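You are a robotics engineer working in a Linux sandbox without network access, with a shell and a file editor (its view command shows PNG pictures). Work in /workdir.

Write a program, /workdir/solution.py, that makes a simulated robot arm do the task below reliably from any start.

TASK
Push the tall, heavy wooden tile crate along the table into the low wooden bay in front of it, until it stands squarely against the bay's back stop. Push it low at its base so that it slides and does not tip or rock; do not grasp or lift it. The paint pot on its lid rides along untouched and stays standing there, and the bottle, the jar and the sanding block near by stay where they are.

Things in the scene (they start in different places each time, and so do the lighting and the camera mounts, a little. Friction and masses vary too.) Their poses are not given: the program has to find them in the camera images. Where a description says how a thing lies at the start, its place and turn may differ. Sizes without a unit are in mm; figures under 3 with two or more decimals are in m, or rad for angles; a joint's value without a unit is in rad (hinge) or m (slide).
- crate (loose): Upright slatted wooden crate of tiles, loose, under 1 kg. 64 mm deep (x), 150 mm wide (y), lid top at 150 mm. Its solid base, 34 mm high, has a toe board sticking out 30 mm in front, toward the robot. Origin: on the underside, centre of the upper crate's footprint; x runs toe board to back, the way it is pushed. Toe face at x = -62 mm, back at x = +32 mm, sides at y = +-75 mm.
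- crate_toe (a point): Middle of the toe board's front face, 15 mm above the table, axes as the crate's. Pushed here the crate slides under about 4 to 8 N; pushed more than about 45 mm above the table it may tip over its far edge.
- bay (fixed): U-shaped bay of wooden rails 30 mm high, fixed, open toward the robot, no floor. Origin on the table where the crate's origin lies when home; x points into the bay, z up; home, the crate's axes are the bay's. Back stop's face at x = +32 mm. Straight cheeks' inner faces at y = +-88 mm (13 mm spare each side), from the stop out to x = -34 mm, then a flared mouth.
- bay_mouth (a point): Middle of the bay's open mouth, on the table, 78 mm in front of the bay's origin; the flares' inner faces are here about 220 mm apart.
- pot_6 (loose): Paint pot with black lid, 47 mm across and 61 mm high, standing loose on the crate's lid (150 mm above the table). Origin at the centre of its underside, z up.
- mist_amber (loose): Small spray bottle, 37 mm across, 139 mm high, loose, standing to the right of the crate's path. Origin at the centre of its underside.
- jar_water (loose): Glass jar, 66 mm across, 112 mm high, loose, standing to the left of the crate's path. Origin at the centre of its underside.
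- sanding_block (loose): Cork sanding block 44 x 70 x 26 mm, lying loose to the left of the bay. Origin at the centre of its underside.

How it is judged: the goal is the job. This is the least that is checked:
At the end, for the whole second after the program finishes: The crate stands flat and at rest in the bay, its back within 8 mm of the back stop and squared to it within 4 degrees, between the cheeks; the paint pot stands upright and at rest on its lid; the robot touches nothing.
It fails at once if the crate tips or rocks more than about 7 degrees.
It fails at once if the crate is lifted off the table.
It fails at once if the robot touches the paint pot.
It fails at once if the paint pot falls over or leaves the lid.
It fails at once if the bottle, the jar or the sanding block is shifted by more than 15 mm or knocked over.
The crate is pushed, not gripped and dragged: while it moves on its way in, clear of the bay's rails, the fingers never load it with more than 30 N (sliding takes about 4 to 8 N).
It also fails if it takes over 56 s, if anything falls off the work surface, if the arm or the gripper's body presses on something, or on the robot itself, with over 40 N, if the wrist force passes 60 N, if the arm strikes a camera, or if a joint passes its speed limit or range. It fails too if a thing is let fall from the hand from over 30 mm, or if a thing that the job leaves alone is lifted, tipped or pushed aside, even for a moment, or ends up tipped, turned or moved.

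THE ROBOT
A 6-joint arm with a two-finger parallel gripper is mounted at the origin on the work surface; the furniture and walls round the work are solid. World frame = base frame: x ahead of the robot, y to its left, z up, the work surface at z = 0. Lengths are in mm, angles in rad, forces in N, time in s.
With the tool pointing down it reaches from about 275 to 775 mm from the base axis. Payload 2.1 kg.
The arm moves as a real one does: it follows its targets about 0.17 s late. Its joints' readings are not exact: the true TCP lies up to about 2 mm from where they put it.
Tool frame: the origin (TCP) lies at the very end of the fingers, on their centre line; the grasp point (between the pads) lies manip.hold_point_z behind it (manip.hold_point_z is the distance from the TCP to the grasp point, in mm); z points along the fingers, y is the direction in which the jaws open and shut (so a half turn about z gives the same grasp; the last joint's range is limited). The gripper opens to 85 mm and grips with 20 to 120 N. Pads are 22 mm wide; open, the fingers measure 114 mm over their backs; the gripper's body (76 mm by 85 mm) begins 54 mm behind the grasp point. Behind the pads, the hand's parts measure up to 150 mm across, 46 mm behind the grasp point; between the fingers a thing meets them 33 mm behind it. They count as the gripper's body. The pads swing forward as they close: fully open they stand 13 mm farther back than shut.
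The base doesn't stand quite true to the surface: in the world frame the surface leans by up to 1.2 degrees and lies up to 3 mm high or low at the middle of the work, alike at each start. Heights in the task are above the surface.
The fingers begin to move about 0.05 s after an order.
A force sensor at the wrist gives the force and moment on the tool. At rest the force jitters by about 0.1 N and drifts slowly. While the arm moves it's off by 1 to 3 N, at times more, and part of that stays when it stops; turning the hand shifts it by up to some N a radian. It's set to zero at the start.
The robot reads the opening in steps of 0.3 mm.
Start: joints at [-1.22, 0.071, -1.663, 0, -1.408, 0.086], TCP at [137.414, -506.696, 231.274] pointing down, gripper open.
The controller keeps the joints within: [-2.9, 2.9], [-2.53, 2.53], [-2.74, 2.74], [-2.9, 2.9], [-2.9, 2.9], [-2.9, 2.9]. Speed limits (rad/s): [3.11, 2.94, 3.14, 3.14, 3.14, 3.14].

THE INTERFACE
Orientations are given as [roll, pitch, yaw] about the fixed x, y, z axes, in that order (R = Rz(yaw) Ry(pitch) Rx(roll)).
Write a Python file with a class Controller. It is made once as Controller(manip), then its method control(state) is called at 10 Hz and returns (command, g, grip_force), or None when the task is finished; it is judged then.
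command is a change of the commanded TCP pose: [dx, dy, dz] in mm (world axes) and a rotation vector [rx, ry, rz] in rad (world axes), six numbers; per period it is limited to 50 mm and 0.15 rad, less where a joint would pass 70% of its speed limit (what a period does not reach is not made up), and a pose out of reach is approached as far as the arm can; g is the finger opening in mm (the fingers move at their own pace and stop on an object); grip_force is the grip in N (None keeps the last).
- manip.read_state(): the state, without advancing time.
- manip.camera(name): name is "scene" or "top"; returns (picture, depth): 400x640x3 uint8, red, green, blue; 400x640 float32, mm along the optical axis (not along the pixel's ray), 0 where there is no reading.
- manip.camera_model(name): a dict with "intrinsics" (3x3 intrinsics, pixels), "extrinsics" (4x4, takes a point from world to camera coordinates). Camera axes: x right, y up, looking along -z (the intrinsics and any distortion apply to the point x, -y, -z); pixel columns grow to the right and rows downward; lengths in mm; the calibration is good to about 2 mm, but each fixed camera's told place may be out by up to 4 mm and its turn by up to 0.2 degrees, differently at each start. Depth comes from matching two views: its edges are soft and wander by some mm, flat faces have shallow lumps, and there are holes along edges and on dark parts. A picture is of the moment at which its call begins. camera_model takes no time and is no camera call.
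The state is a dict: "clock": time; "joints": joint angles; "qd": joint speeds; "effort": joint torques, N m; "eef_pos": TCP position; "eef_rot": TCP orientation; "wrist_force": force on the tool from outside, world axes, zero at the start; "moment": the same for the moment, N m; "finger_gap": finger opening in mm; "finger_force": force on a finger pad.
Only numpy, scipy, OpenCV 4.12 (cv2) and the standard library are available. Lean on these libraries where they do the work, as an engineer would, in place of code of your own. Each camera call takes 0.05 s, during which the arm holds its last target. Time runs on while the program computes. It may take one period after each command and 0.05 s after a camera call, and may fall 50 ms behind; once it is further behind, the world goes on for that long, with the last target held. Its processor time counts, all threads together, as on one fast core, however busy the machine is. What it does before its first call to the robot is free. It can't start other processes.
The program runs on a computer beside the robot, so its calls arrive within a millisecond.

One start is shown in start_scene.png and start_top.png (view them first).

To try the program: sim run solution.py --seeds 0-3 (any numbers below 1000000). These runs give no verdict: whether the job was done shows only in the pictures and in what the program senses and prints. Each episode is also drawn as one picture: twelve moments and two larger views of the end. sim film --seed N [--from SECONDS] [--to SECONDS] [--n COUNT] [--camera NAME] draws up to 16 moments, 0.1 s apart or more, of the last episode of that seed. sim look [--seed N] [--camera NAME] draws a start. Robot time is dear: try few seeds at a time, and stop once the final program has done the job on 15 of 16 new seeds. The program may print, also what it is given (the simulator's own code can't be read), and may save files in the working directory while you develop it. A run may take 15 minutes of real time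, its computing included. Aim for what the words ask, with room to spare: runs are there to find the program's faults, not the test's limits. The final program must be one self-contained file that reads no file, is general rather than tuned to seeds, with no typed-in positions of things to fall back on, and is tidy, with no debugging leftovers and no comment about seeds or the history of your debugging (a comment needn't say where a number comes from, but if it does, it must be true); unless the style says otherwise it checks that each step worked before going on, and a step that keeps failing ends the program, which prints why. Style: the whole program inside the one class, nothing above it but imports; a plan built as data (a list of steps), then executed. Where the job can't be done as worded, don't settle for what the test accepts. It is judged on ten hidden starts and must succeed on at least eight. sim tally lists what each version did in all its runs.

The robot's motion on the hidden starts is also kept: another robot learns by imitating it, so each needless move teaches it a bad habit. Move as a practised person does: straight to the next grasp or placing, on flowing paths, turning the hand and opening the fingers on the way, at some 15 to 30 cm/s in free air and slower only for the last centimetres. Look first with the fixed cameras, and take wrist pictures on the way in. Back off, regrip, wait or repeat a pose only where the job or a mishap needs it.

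View /workdir/start_scene.png

View /workdir/start_top.png

```bash
cd /workdir; ls -la; sim --help; sim run --help; sim look --help; sim film --help; python3 -c "import matplotlib; print(matplotlib.__version__)"; nproc
```

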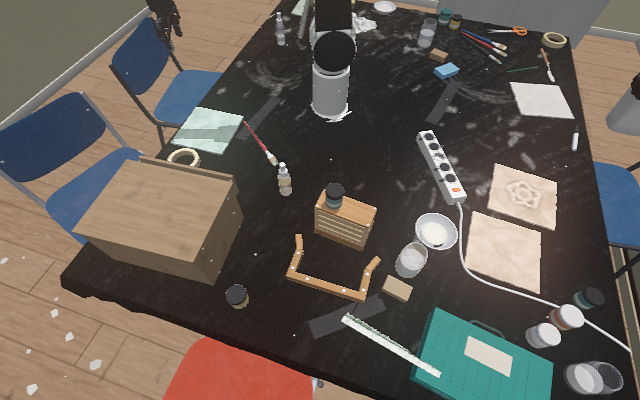

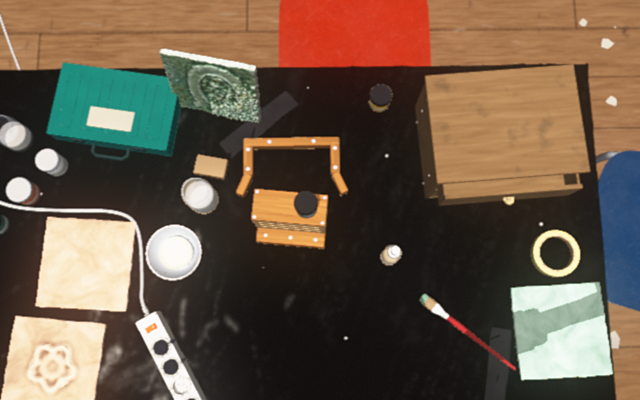

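```text
total 768
drwxr-xr-x  3 agent agent   4096 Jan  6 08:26 .
drwxr-xr-x 23 root  root    4096 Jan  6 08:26 ..
drwxr-xr-x  2 agent agent   4096 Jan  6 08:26 pics
-rw-r--r--  1 agent agent 441033 Jan  1  1970 start_scene.png
-rw-r--r--  1 agent agent 330454 Jan  1  1970 start_top.png
usage: sim [-h] {run,look,film,tally} ...

positional arguments:
  {run,look,film,tally}

options:
  -h, --help            show this help message and exit
usage: sim run [-h] [--seeds SEEDS] [--film] program

positional arguments:
  program

options:
  -h, --help     show this help message and exit
  --seeds SEEDS
  --film
usage: sim look [-h] [--seed SEED] [--camera CAMERA]

options:
  -h, --help       show this help message and exit
  --seed SEED
  --camera CAMERA
usage: sim film [-h] [--seed SEED] [--from START] [--to STOP] [--n N]
                [--camera CAMERA]

options:
  -h, --help       show this help message and exit
  --seed SEED
  --from START
  --to STOP
  --n N
  --camera CAMERA
4
Traceback (most recent call last):
  File "<string>", line 1, in <module>
    import matplotlib; print(matplotlib.__version__)
    ^^^^^^^^^^^^^^^^^
ModuleNotFoundError: No module named 'matplotlib'
```

```bash
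cd /workdir; mkdir -p data; cat > grab.py <<'E'
import numpy as np, pickle, time, os
class Controller:
    def __init__(s, manip): s.m=manip
    def control(s, st):
        d={'st':st}
        for n in ('scene','top'):
            d[n]=[s.m.camera(n) for _ in range(2)]; d[n+'_m']=s.m.camera_model(n)
        k=len(os.listdir('data'))
        pickle.dump(d,open('data/%d.pkl'%k,'wb'))
        print(k, s.m.hold_point_z, [a for a in dir(s.m) if a[0]!='_'])
        if k==0: print(st, d['scene_m'], d['top_m'])
        return None
E
sim run grab.py --seeds 0-7; ls data pics
```

```text
seed 0: ran (1.5 s)
  peaks (forces smoothed over 0.04 s; joint_speed as a share of its limit): {'wrist_N': 0.03, 'joint_speed': 0.0}
  printed:
    1 18.700000000000003 ['Unreachable', 'camera', 'camera_model', 'hold_point_z', 'read_state']
seed 1: ran (1.5 s)
  peaks (forces smoothed over 0.04 s; joint_speed as a share of its limit): {'wrist_N': 0.03, 'joint_speed': 0.0}
  printed:
    2 18.700000000000003 ['Unreachable', 'camera', 'camera_model', 'hold_point_z', 'read_state']
seed 2: ran (1.5 s)
  peaks (forces smoothed over 0.04 s; joint_speed as a share of its limit): {'wrist_N': 0.03, 'joint_speed': 0.0}
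  printed:
    3 18.700000000000003 ['Unreachable', 'camera', 'camera_model', 'hold_point_z', 'read_state']
seed 3: ran (1.5 s)
  peaks (forces smoothed over 0.04 s; joint_speed as a share of its limit): {'wrist_N': 0.03, 'joint_speed': 0.0}
  printed:
    0 18.700000000000003 ['Unreachable', 'camera', 'camera_model', 'hold_point_z', 'read_state']
    {'clock': 0.0, 'joints': array([-1.21950539e+00,  7.09528146e-02, -1.66374796e+00,  6.70908471e-05,
           -1.40769556e+00,  8.64998051e-02]), 'qd': array([-0.00044195,  0.0003429 , -0.00017034,  0.00025227,  0.00052913,
           -0.00067672]), 'effort': array([ 4.58424106e-01, -2.44183085e+01,  2.13458018e+01, -7.42620881e-01,
            1.52787343e-02, -8.06992707e-03]), 'eef_pos': array([ 137.36204669, -506.50010465,  230.86270831]), 'eef_rot': array([ 3.14158917e+00,  8.06396437e-04, -1.30601612e+00]), 'wrist_force': array([0., 0., 0.]), 'moment': array([-0.00564596,  0.00088431,  0.00430406]), 'finger_force': 0.0, 'finger_gap': 85.425} {'intrinsics': array([[314.69358012,   0.        , 319.19670051],
           [  0.        , 314.69358012, 200.53828567],
           [  0.        ,   0.        ,   1.        ]]), 'extrinsics': array([[-2.82546106e-01,  9.59250048e-01,  2.65375515e-03,
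             1.58425750e+01],
           [-8.12663465e-01, -2.40837182e-01,  5.30636923e-01,
             4.06275624e+02],
           [ 5.09652617e-01,  1.47772787e-01,  8.47595076e-01,
            -1.24193105e+03],
           [ 0.00000000e+00,  0.00000000e+00,  0.00000000e+00,
             1.00000000e+00]])} {'intrinsics': array([[626.43140807,   0.        , 326.09102346],
           [  0.        , 626.43140807, 210.62604972],
           [  0.        ,   0.        ,   1.        ]]), 'extrinsics': array([[-1.24189047e-02, -9.99907688e-01,  5.51245519e-03,
             1.40370302e+02],
           [ 9.88282024e-01, -1.14353852e-02,  1.52209966e-01,
            -5.40813240e+02],
           [-1.52132878e-01,  7.33814143e-03,  9.88332808e-01,
            -1.35812806e+03],
           [ 0.00000000e+00,  0.00000000e+00,  0.00000000e+00,
             1.00000000e+00]])}
seed 4: ran (1.5 s)
  peaks (forces smoothed over 0.04 s; joint_speed as a share of its limit): {'wrist_N': 0.03, 'joint_speed': 0.0}
  printed:
    4 18.700000000000003 ['Unreachable', 'camera', 'camera_model', 'hold_point_z', 'read_state']
seed 5: ran (1.5 s)
  peaks (forces smoothed over 0.04 s; joint_speed as a share of its limit): {'wrist_N': 0.03, 'joint_speed': 0.0}
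  printed:
    6 18.700000000000003 ['Unreachable', 'camera', 'camera_model', 'hold_point_z', 'read_state']
seed 6: ran (1.5 s)
  peaks (forces smoothed over 0.04 s; joint_speed as a share of its limit): {'wrist_N': 0.03, 'joint_speed': 0.0}
  printed:
    5 18.700000000000003 ['Unreachable', 'camera', 'camera_model', 'hold_point_z', 'read_state']
seed 7: ran (1.5 s)
  peaks (forces smoothed over 0.04 s; joint_speed as a share of its limit): {'wrist_N': 0.03, 'joint_speed': 0.0}
  printed:
    7 18.700000000000003 ['Unreachable', 'camera', 'camera_model', 'hold_point_z', 'read_state']
8 run
data:
0.pkl
1.pkl
2.pkl
3.pkl
4.pkl
5.pkl
6.pkl
7.pkl

pics:
```

```bash
cd /workdir; cat > viz.py <<'E'
import numpy as np, pickle, cv2
def cloud(dep,m):
    K=m['intrinsics'];E=np.linalg.inv(m['extrinsics'])
    v,u=np.indices(dep.shape)
    p=np.stack([(u-K[0,2])/K[0,0]*dep,-(v-K[1,2])/K[1,1]*dep,-dep],-1)
    return p@E[:3,:3].T+E[:3,3]
if __name__=='__main__':
  rows=[];rows2=[]
  for k in range(8):
    d=pickle.load(open(f'data/{k}.pkl','rb'))
    print(d['top_m'].keys(), np.linalg.inv(d['top_m']['extrinsics'])[:3,3],np.linalg.inv(d['scene_m']['extrinsics'])[:3,3], (d['top'][0][1]>0).mean(), np.abs(d['top'][0][1]-d['top'][1][1])[(d['top'][0][1]>0)&(d['top'][1][1]>0)].mean())
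    rows.append(d['top'][0][0]);rows2.append(d['scene'][0][0])
  for n,r in(('top',rows),('scene',rows2)):
    cv2.imwrite(f'pics/all_{n}.png',np.vstack([np.hstack(r[i:i+2]) for i in range(0,8,2)])[...,::-1])
  d=pickle.load(open('data/1.pkl','rb'));o=[]
  for n in('top','scene'):
    im,dep=d[n][0];P=cloud(dep,d[n+'_m'])
    c=cv2.applyColorMap(np.clip((P[...,2]+20)/200*255,0,255).astype(np.uint8),cv2.COLORMAP_TURBO);c[dep==0]=0
    s=np.s_[100:300,160:440] if n=='top' else np.s_[140:340,200:480]
    o.append(cv2.resize(np.hstack([im[s][...,::-1],c[s]]),None,fx=3,fy=3,interpolation=cv2.INTER_NEAREST))
  cv2.imwrite('pics/z.png',np.vstack(o))
E
python3 viz.py
```

View /workdir/pics/all_top.png

View /workdir/pics/all_scene.png

View /workdir/pics/z.png

```text
dict_keys(['intrinsics', 'extrinsics']) [ 329.6033184   144.13907257 1423.82590052] [967.59502434 266.17289749 837.02775393] 0.92410546875 4.797259
dict_keys(['intrinsics', 'extrinsics']) [ 327.06754593  162.48670546 1404.57522159] [962.50020267 256.69476677 822.51363476] 0.92555859375 4.75989
dict_keys(['intrinsics', 'extrinsics']) [ 329.27508303  151.00894904 1401.77597671] [977.87090964 274.54481631 826.66910984] 0.92105078125 4.6012173
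dict_keys(['intrinsics', 'extrinsics']) [ 314.19109414  144.74365988 1428.70973084] [958.63362345 254.90334741 833.16819983] 0.91975 4.8449383
dict_keys(['intrinsics', 'extrinsics']) [ 331.01744077  149.47741509 1399.23887104] [974.43991894 277.69774502 846.55329018] 0.91987109375 4.8973746
dict_keys(['intrinsics', 'extrinsics']) [ 313.90471463  131.13064908 1428.59332883] [980.13190667 283.1697395  847.59064517] 0.9295625 4.805177
dict_keys(['intrinsics', 'extrinsics']) [ 305.24752403  150.3590715  1429.0369513 ] [968.47683291 283.11182777 824.22568461] 0.91208203125 5.053701
dict_keys(['intrinsics', 'extrinsics']) [ 331.04050759  160.94785009 1397.84008835] [949.07955058 261.6924714  820.86774046] 0.9188203125 4.7065525
```

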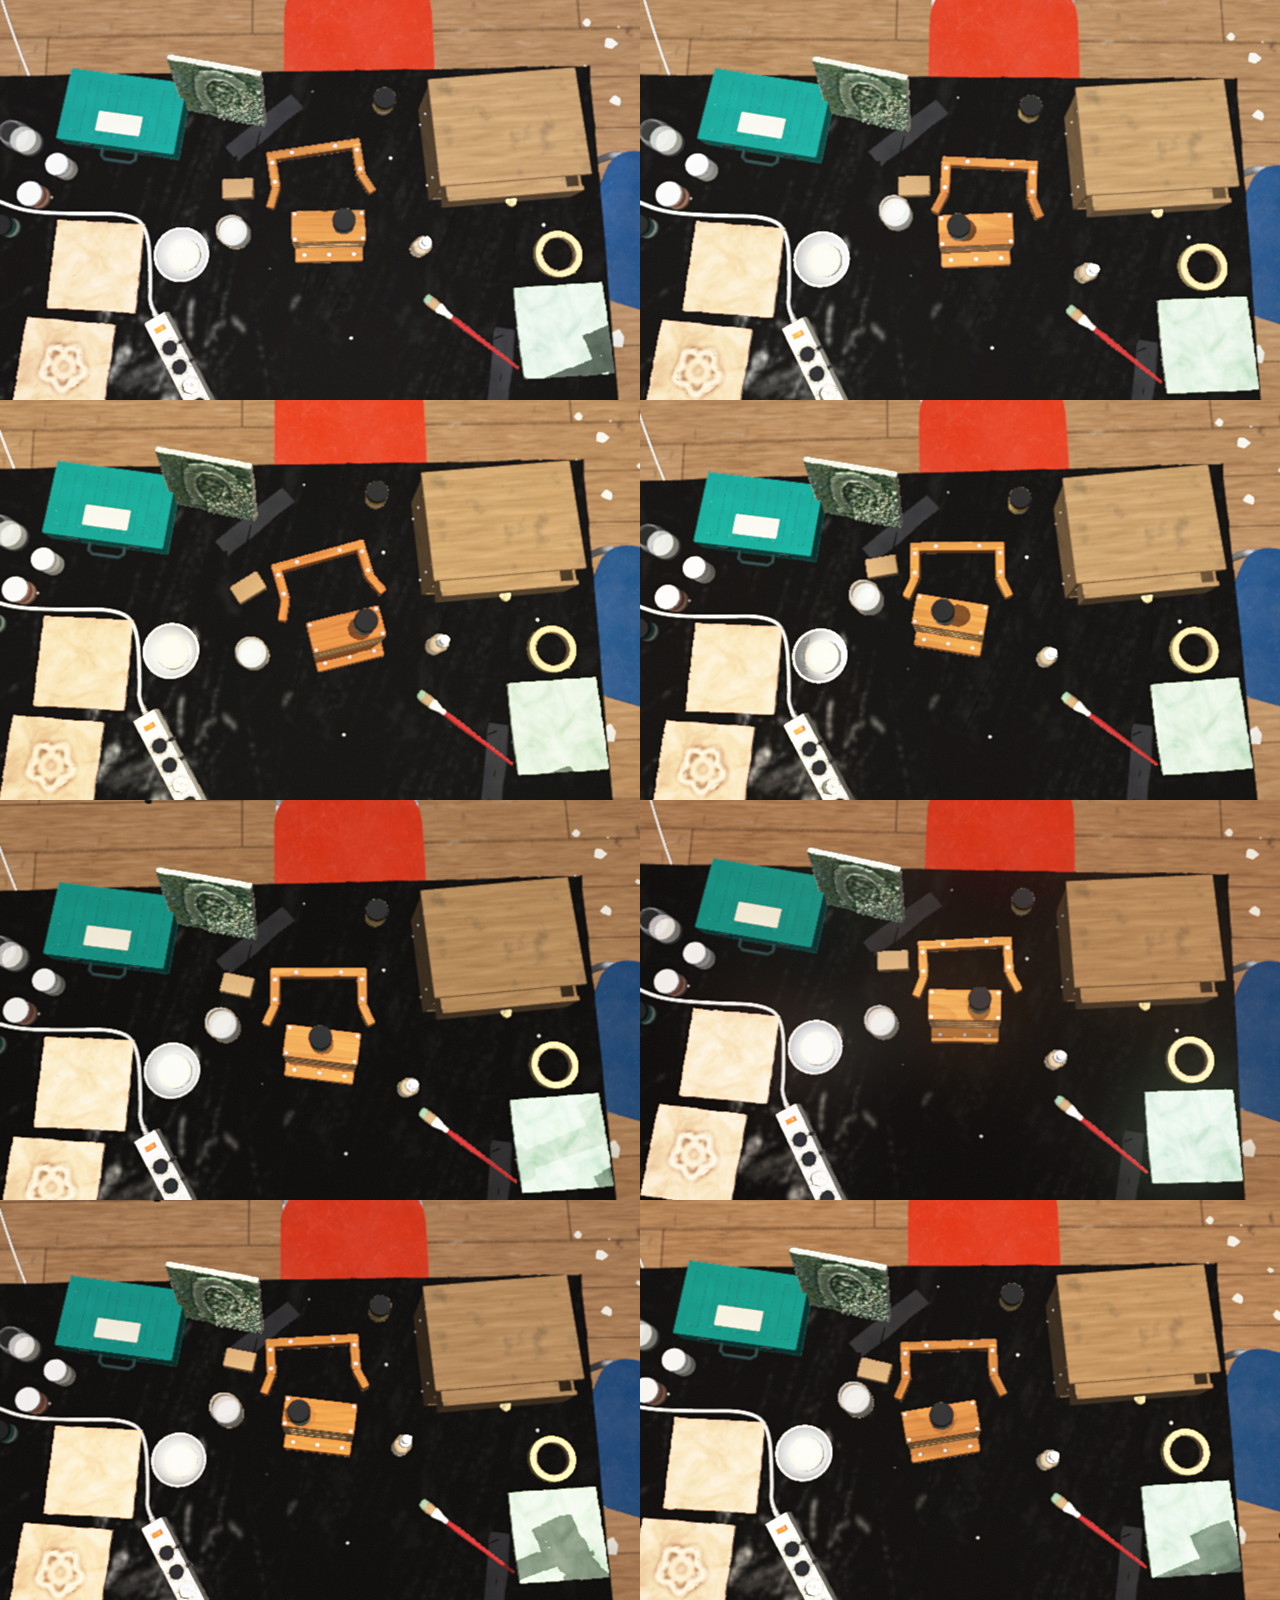

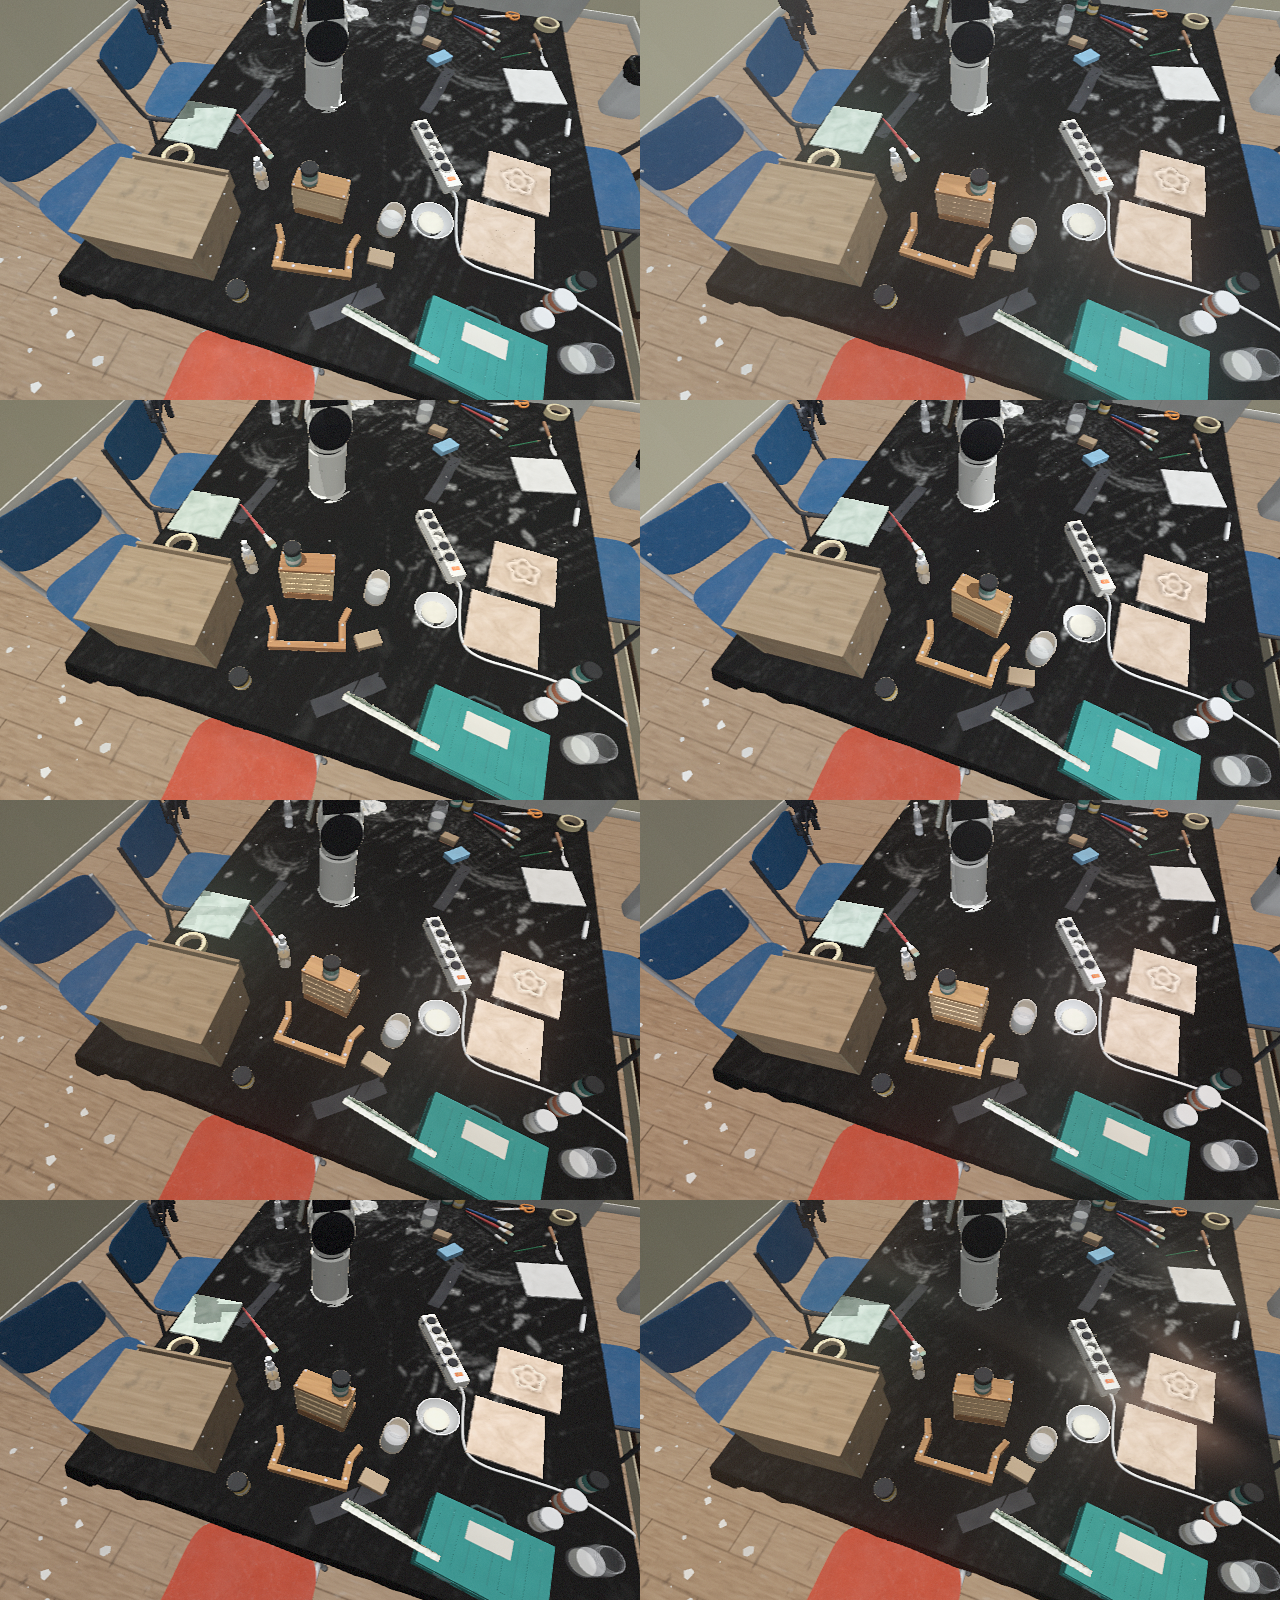

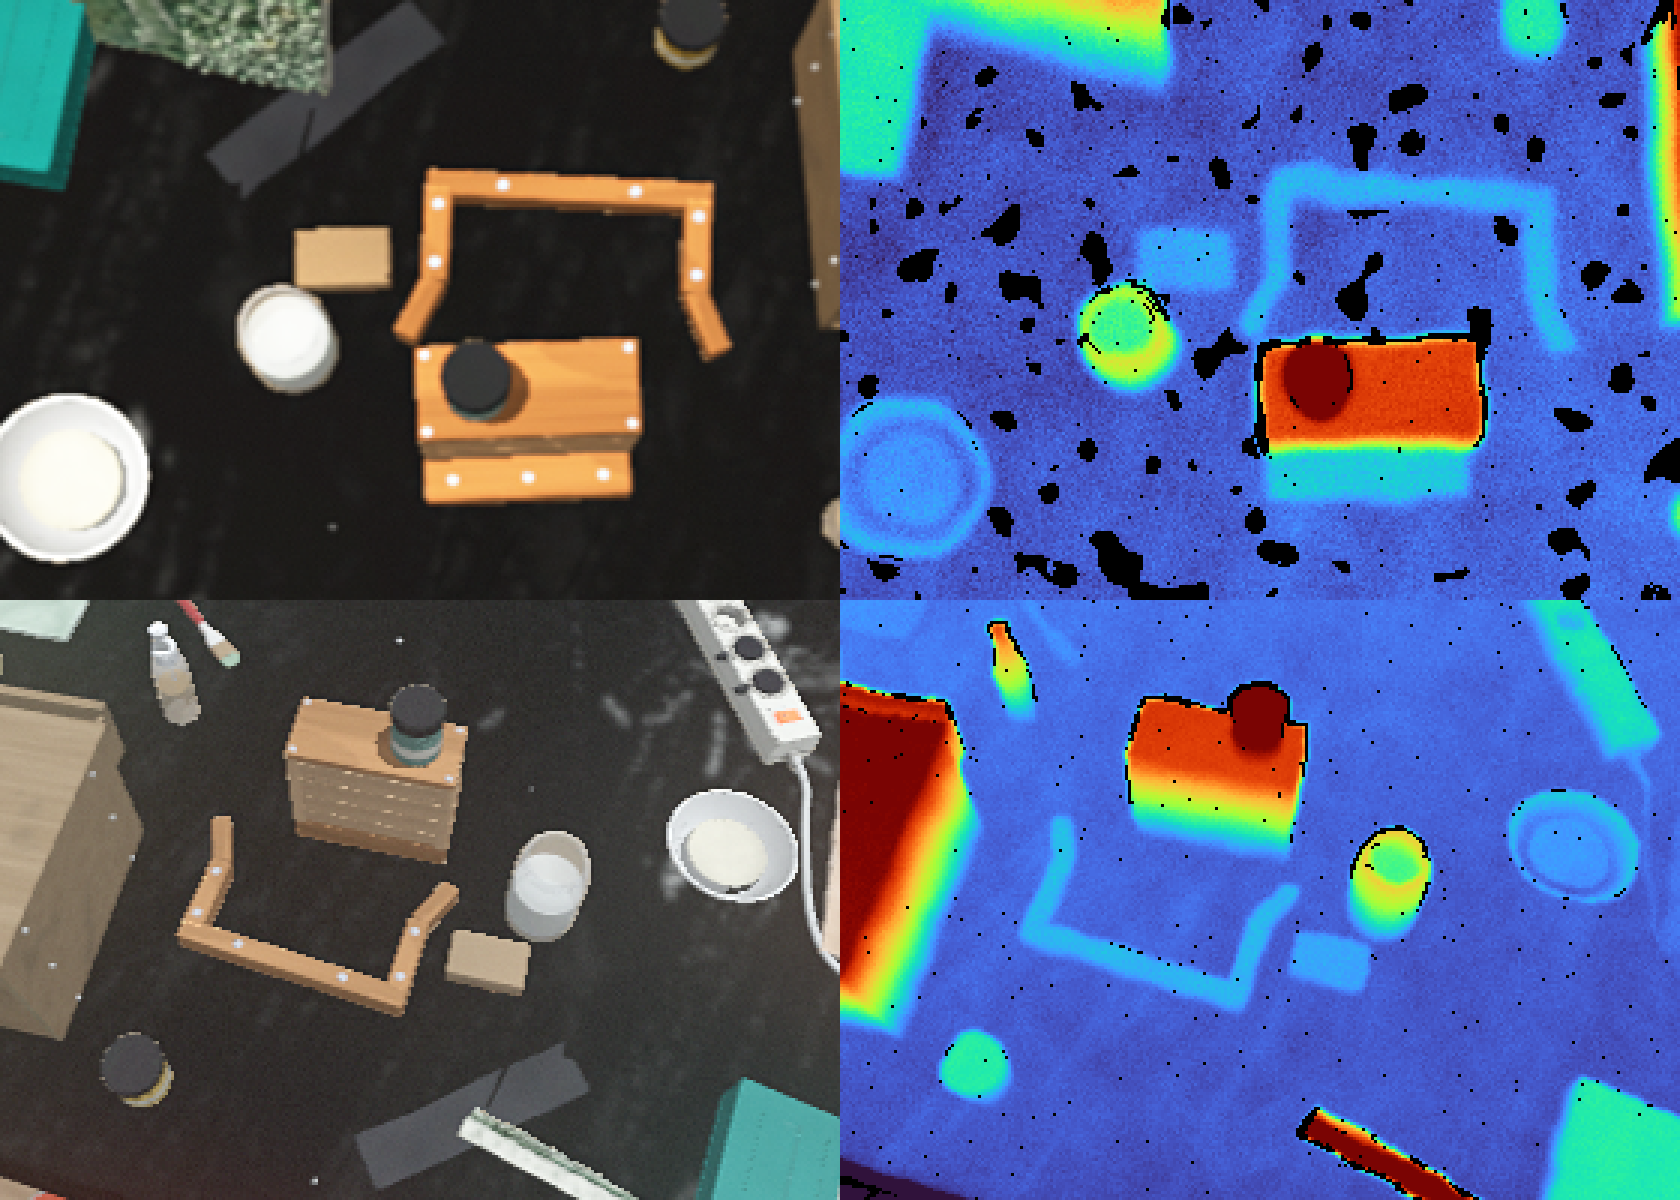

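```bash
cd /workdir; cat > v2.py <<'E'
from viz import *
out=[]
for k in range(8):
    d=pickle.load(open(f'data/{k}.pkl','rb'))
    for n in('top','scene'):
        im,dep=d[n][0];P=cloud(dep,d[n+'_m'])
        q=P[(dep>0)&(P[...,0]>250)&(P[...,0]<780)&(P[...,1]>-150)&(P[...,1]<400)&(abs(P[...,2])<20)&(im.max(2)<90)]
        A=np.c_[q[:,0]-550,q[:,1]-130,np.ones(len(q))];w=np.ones(len(q),bool)
        for t in(10,6,5,5):
            c=np.linalg.lstsq(A[w],q[w,2],rcond=None)[0];w=abs(A@c-q[:,2])<t
        h=P[...,2]-(c[0]*(P[...,0]-550)+c[1]*(P[...,1]-130)+c[2])
        r=(P[...,0]>350)&(P[...,0]<600)&(P[...,1]>0)&(P[...,1]<250)&(abs(h-150)<10)
        print(k,n,np.degrees(c[:2]).round(2),c[2].round(1),(A@c-q[:,2])[w].std().round(1),'lid',np.median(h[r]).round(1),np.median(P[r],0).round())
        if k in(4,5):
            X,Y=np.meshgrid(np.arange(760,360,-.5),np.arange(330,-70,-.5),indexing='ij')
            W=np.stack([X,Y,c[0]*(X-550)+c[1]*(Y-130)+c[2]+30,X*0+1],-1)@d[n+'_m']['extrinsics'].T
            K=d[n+'_m']['intrinsics']
            o=cv2.remap(im,(K[0,2]+K[0,0]*W[...,0]/-W[...,2]).astype('f4'),(K[1,2]+K[1,1]*W[...,1]/W[...,2]).astype('f4'),cv2.INTER_CUBIC)
            out.append(o)
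cv2.imwrite('pics/z.png',np.vstack([np.hstack(out[:2]),np.hstack(out[2:])])[...,::-1])
E
python3 v2.py
```

View /workdir/pics/z.png

```text
0 top [-0.52 -0.78] 2.8 2.5 lid 149.1 [487. 147. 152.]
0 scene [-0.58 -0.84] -0.9 2.0 lid 147.2 [506. 151. 147.]
1 top [-0.66 -0.72] 1.9 2.5 lid 147.5 [499. 106. 150.]
1 scene [-0.75 -0.47] 2.7 1.9 lid 147.7 [509. 118. 151.]
2 top [-0.66 -0.56] -2.2 2.5 lid 146.3 [466. 107. 145.]
2 scene [-0.59 -0.53] -4.2 1.9 lid 147.8 [487.  98. 145.]
3 top [-0.45 -0.55] 5.7 2.5 lid 146.4 [513. 148. 152.]
3 scene [-0.5  -0.47] -2.5 1.9 lid 147.2 [527. 169. 145.]
4 top [-0.67 -0.66] -4.5 2.5 lid 147.2 [473. 131. 143.]
4 scene [-0.69 -0.73] 5.0 1.9 lid 146.8 [495. 154. 152.]
5 top [-0.5  -0.73] 6.8 2.5 lid 147.6 [527. 144. 154.]
5 scene [-0.58 -0.71] 0.1 2.0 lid 147.5 [546. 147. 147.]
6 top [-0.49 -0.65] -3.6 2.5 lid 146.4 [519. 125. 143.]
6 scene [-0.56 -0.67] 1.2 1.9 lid 147.7 [540. 139. 149.]
7 top [-0.37 -0.56] 5.1 2.5 lid 147.9 [494. 174. 153.]
7 scene [-0.64 -0.58] -1.5 1.9 lid 148.0 [509. 178. 146.]
```

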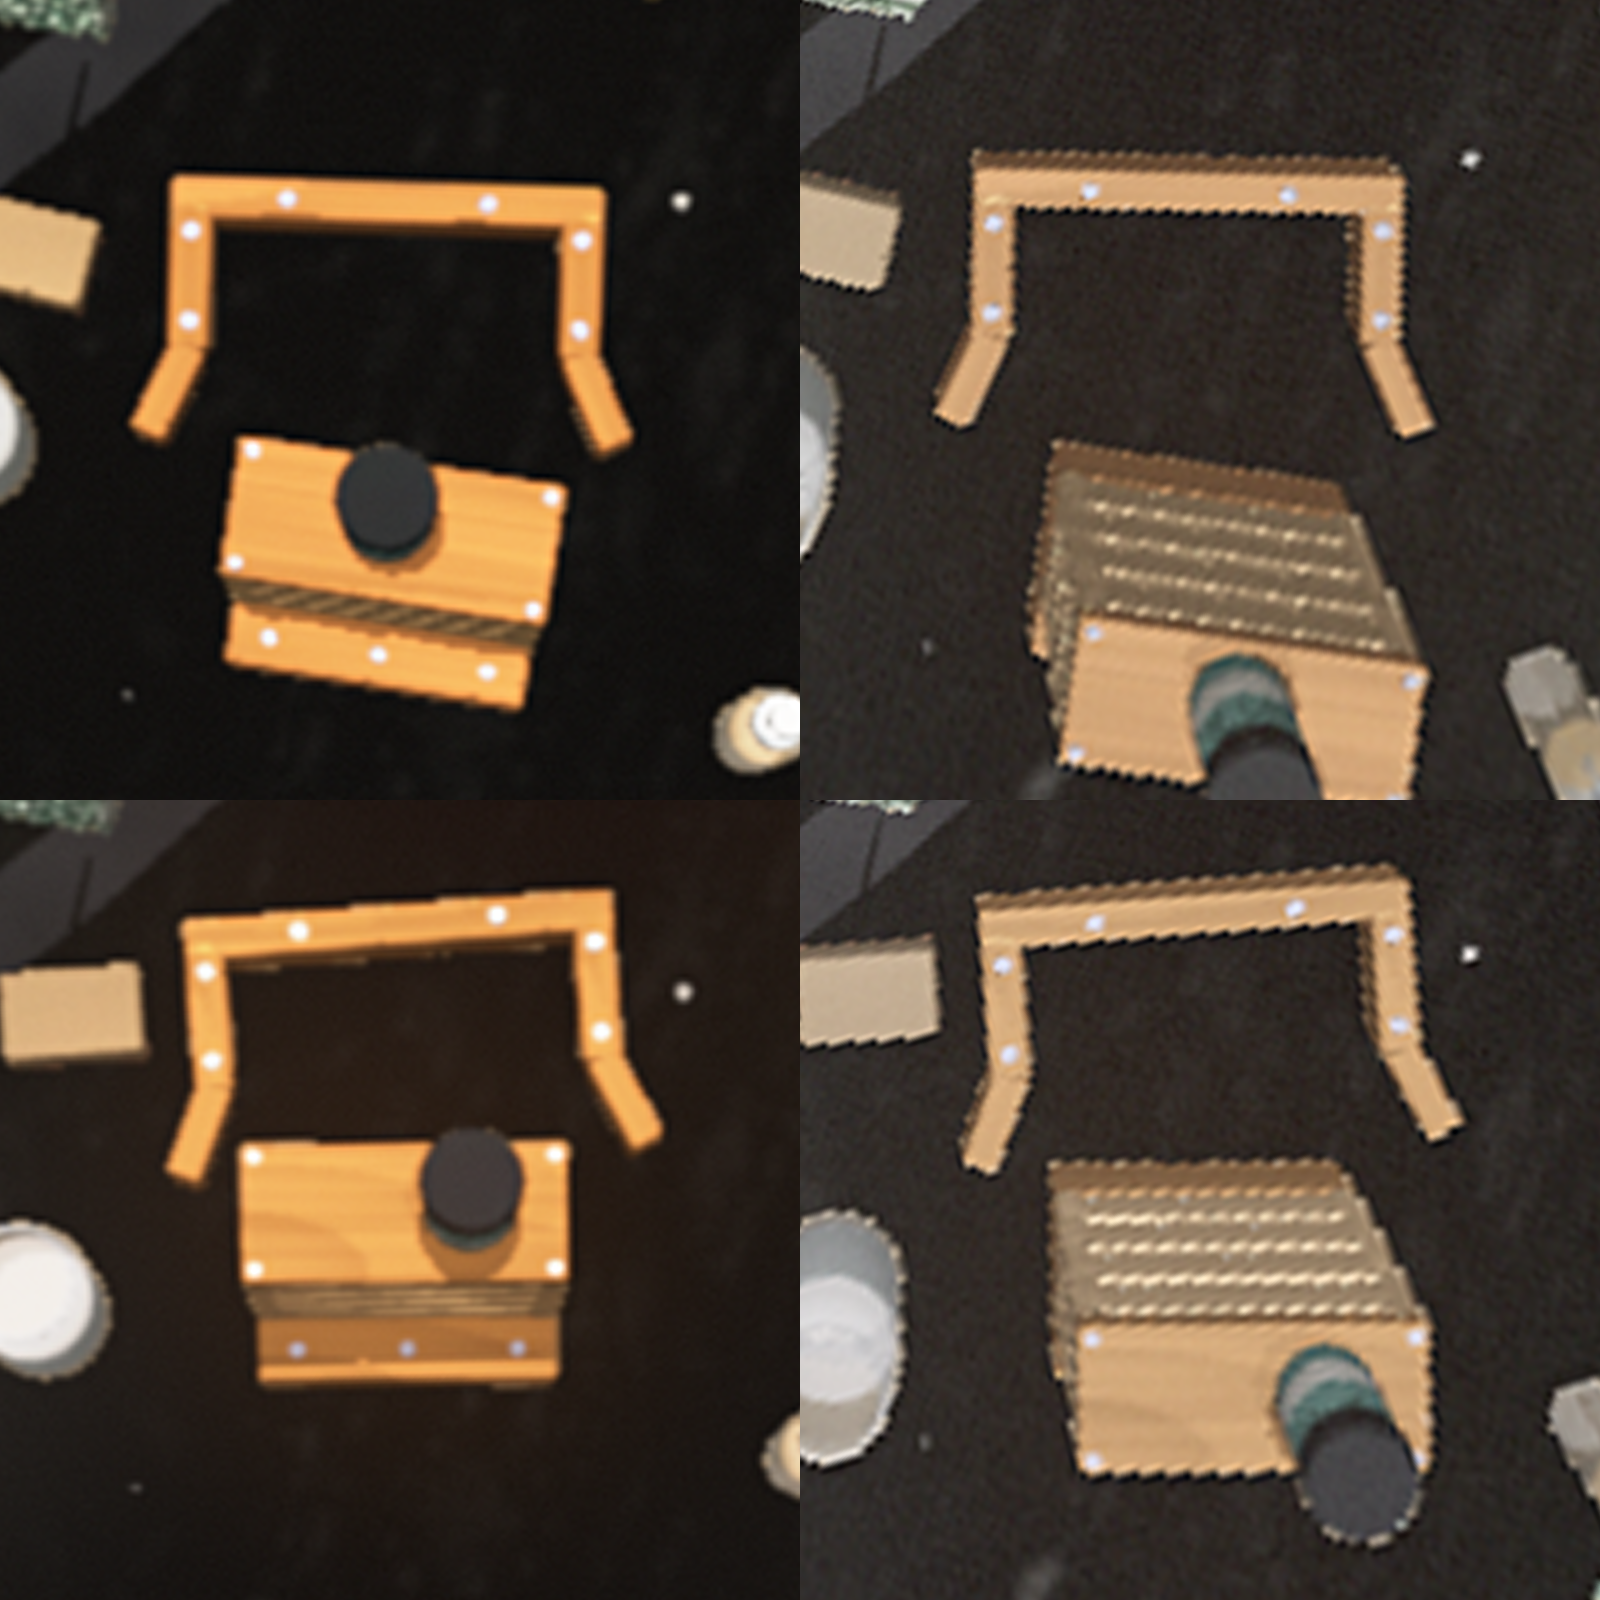

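```bash
cd /workdir; cat > probe.py <<'E'
import numpy as np, pickle
from scipy.spatial.transform import Rotation as R
class Controller:
    def __init__(s, manip): s.m=manip; s.g=None; s.log=[]
    def run(s):
        st=s.st; p=st['eef_pos'].copy(); r=R.from_euler('xyz',st['eef_rot'])
        cur=np.array([np.hypot(*p[:2]),np.arctan2(p[1],p[0]),p[2],0])
        for goal,n in (([400,0.3,260,.3],30),([400,0.3,260,.3],6),([330,0.3,260,.35],10),([320,0.3,60,.35],15),([320,0.3,60,.35],6)):
            goal=np.array(goal)
            for i in range(1,n+1):
                u=i/n;u=u*u*(3-2*u);c=cur+(goal-cur)*u
                q=np.array([c[0]*np.cos(c[1]),c[0]*np.sin(c[1]),c[2]]);rr=R.from_euler('xyz',[np.pi,-c[3],c[1]])
                s.log.append((s.st,q))
                yield np.r_[q-p,(rr*r.inv()).as_rotvec()],85,None
                p,r=q,rr
                if np.linalg.norm(s.st['wrist_force'])>12: print('force');return
            cur=goal
    def control(s, st):
        s.st=st
        if s.g is None: s.g=s.run()
        o=next(s.g,None)
        if o is None: pickle.dump(s.log,open('probe.pkl','wb'))
        return o
E
sim run probe.py --seeds 0; python3 -c "
import pickle,numpy as np
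from scipy.optimize import least_squares
np.set_printoptions(precision=2,suppress=True,linewidth=200)
L=pickle.load(open('probe.pkl','rb'))
for s,q in L[::2]: print(round(s['clock'],2),q,s['eef_pos'],s['joints'],s['wrist_force'],s['moment'])
J=np.array([s['joints'] for s,q in L]);P=np.array([s['eef_pos'] for s,q in L])
def f(x):
    a=J[:,1];b=a-J[:,2];c=b-J[:,4]
    r=x[0]+x[2]*np.sin(a)+x[3]*np.sin(b)+x[4]*np.sin(c)-x[5]*np.cos(b)
    z=x[1]+x[2]*np.cos(a)+x[3]*np.cos(b)+x[4]*np.cos(c)+x[5]*np.sin(b)
    return np.r_[r-np.hypot(P[:,0],P[:,1]),z-P[:,2]]
o=least_squares(f,[0,200,400,400,300,0]);print(o.x,o.fun.std())
"; ls pics
```

```text
seed 0: ran (8.0 s)
  peaks (forces smoothed over 0.04 s; joint_speed as a share of its limit): {'wrist_N': 0.49, 'joint_speed': 0.27}
seed 0 drawn, picture: /workdir/pics/film_9_0.png
1 run
0.0 [ 139.9  -505.38  230.97] [ 137.36 -506.5   230.87] [-1.22  0.07 -1.66  0.   -1.41  0.09] [0. 0. 0.] [-0. -0.  0.]
0.2 [ 158.92 -496.49  231.69] [ 138.89 -505.93  230.89] [-1.22  0.07 -1.66  0.   -1.41  0.09] [-1.31  0.4  -0.07] [-0.01  0.04  0.01]
0.4 [ 193.04 -478.05  233.03] [ 153.68 -499.15  231.57] [-1.19  0.06 -1.68 -0.   -1.4   0.09] [-1.7  -0.22  0.86] [-0.03  0.03 -0.01]
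0.6 [ 237.24 -448.73  234.89] [ 184.2  -483.36  233.03] [-1.12  0.03 -1.7  -0.   -1.39  0.09] [-1.79 -0.5  -0.17] [-0.01  0.03 -0.  ]
0.8 [ 285.89 -407.57  237.16] [ 225.77 -457.23  234.8 ] [-1.02 -0.01 -1.74 -0.   -1.38  0.09] [-1.51  0.17 -1.13] [ 0.    0.03 -0.  ]
1.0 [ 333.3  -354.76  239.75] [ 273.41 -419.46  237.03] [-0.9  -0.06 -1.78 -0.01 -1.36  0.1 ] [-0.13  0.11 -1.47] [0.01 0.04 0.  ]
1.2 [ 374.32 -292.1   242.54] [ 321.4  -369.86  239.61] [-0.76 -0.11 -1.83 -0.01 -1.34  0.1 ] [ 1.18  1.47 -0.97] [0.02 0.05 0.01]
1.4 [ 405.13 -222.9   245.44] [ 364.36 -309.8   242.41] [-0.6  -0.18 -1.89 -0.01 -1.32  0.1 ] [-0.5   2.41 -1.15] [0.04 0.06 0.  ]
1.6 [ 423.73 -151.48  248.33] [ 398.07 -242.17  245.33] [-0.44 -0.24 -1.94 -0.02 -1.3   0.11] [-0.46  1.59  0.46] [0.03 0.09 0.01]
1.8 [430.2  -82.47 251.12] [ 420.   -171.09  248.28] [-0.27 -0.31 -1.99 -0.02 -1.29  0.12] [-2.06  0.78 -0.87] [0.03 0.13 0.  ]
2.0 [426.49 -20.01 253.71] [ 429.64 -101.15  251.12] [-0.11 -0.38 -2.04 -0.02 -1.28  0.12] [-0.67 -0.55  0.19] [0.02 0.16 0.01]
2.2 [415.93  32.72 255.98] [428.46 -36.66 253.79] [ 0.04 -0.45 -2.09 -0.03 -1.27  0.13] [-3.05 -0.95  0.03] [0.03 0.19 0.01]
2.4 [402.56  73.69 257.84] [419.45  18.89 256.16] [ 0.18 -0.51 -2.13 -0.03 -1.27  0.14] [-1.06 -0.54 -1.61] [-0.01  0.22  0.01]
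2.6 [390.44 101.79 259.18] [406.52  63.16 258.15] [ 0.29 -0.56 -2.17 -0.04 -1.27  0.15] [-1.87 -1.65 -0.6 ] [-0.04  0.22  0.01]
2.8 [383.14 116.32 259.91] [393.75  94.85 259.65] [ 0.38 -0.6  -2.19 -0.04 -1.27  0.15] [-0.28 -0.56 -1.74] [-0.06  0.24  0.01]
3.0 [382.13 118.21 260.  ] [385.1  112.85 260.52] [ 0.43 -0.62 -2.21 -0.04 -1.27  0.15] [-1.95 -1.85 -0.08] [-0.06  0.24  0.02]
3.2 [382.13 118.21 260.  ] [382.6  117.43 260.41] [ 0.45 -0.63 -2.21 -0.05 -1.27  0.16] [-1.25 -1.2  -0.52] [-0.09  0.22  0.01]
3.4 [382.13 118.21 260.  ] [382.41 117.61 260.25] [ 0.45 -0.63 -2.21 -0.05 -1.27  0.16] [-1.14 -1.09 -0.37] [-0.1   0.23 -0.  ]
3.6 [380.26 117.63 260.  ] [382.32 117.86 260.36] [ 0.45 -0.63 -2.21 -0.05 -1.27  0.16] [-1.49 -0.83 -0.59] [-0.09  0.24  0.  ]
3.8 [367.69 113.74 260.  ] [380.91 117.52 260.1 ] [ 0.45 -0.64 -2.21 -0.05 -1.27  0.16] [-0.73 -1.06 -0.22] [-0.1  0.2  0. ]
4.0 [348.7  107.86 260.  ] [370.98 114.47 260.06] [ 0.46 -0.68 -2.24 -0.05 -1.28  0.16] [-2.02  0.08 -0.59] [-0.07  0.22  0.01]
4.2 [329.71 101.99 260.  ] [353.75 109.23 260.66] [ 0.47 -0.77 -2.29 -0.06 -1.3   0.18] [-0.4  -1.42  0.41] [-0.08  0.24 -0.  ]
4.4 [317.13  98.1  260.  ] [334.86 103.47 261.03] [ 0.49 -0.86 -2.34 -0.06 -1.33  0.19] [-2.34 -0.33 -0.41] [-0.11  0.27  0.01]
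4.6 [315.14  97.48 257.45] [320.69  99.21 261.36] [ 0.5  -0.94 -2.38 -0.07 -1.36  0.2 ] [-1.06 -0.4  -0.48] [-0.09  0.28  0.01]
4.8 [314.27  97.21 239.2 ] [315.8   97.56 258.97] [ 0.51 -0.97 -2.4  -0.07 -1.37  0.21] [-1.64 -1.   -0.56] [-0.1   0.26 -0.  ]
5.0 [312.78  96.76 208.15] [314.59  96.98 243.92] [ 0.51 -0.98 -2.43 -0.07 -1.35  0.21] [-0.6  -1.43  0.04] [-0.1   0.26  0.  ]
5.2 [310.96  96.19 169.99] [313.25  96.61 216.59] [ 0.51 -1.   -2.5  -0.07 -1.3   0.22] [-1.17 -2.31 -1.19] [-0.09  0.26  0.01]
5.4 [309.07  95.61 130.4 ] [311.55  96.1  180.53] [ 0.51 -1.02 -2.57 -0.08 -1.24  0.22] [-2.3   0.27 -2.02] [-0.11  0.25  0.  ]
5.6 [307.38  95.08  95.08] [309.7   95.52 141.41] [ 0.51 -1.03 -2.66 -0.08 -1.17  0.23] [-1.71 -0.48  0.36] [-0.08  0.26  0.01]
5.8 [306.17  94.71  69.72] [308.52  95.35 105.68] [ 0.51 -1.02 -2.72 -0.08 -1.09  0.24] [-0.94 -1.14 -0.42] [-0.1   0.3   0.01]
6.0 [305.71  94.57  60.  ] [312.76  96.16  80.22] [ 0.51 -0.94 -2.74 -0.08 -1.    0.24] [0.05 0.15 0.3 ] [-0.1   0.26  0.01]
6.2 [305.71  94.57  60.  ] [315.11  96.36  66.47] [ 0.5  -0.89 -2.74 -0.08 -0.95  0.23] [-1.13 -0.84 -0.29] [-0.08  0.25  0.01]
6.4 [305.71  94.57  60.  ] [316.36  96.94  65.18] [ 0.5  -0.88 -2.74 -0.08 -0.94  0.23] [-1.22 -0.84 -0.55] [-0.08  0.24 -0.  ]
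6.6 [305.71  94.57  60.  ] [316.48  96.99  65.01] [ 0.5  -0.88 -2.74 -0.08 -0.94  0.23] [-1.18 -0.86 -0.3 ] [-0.09  0.24  0.  ]
[  2.93 282.86 333.52 503.89 307.51   5.79] 0.3464886457904163
all_scene.png
all_top.png
film_9_0.png
z.png
```

View /workdir/pics/film_9_0.png

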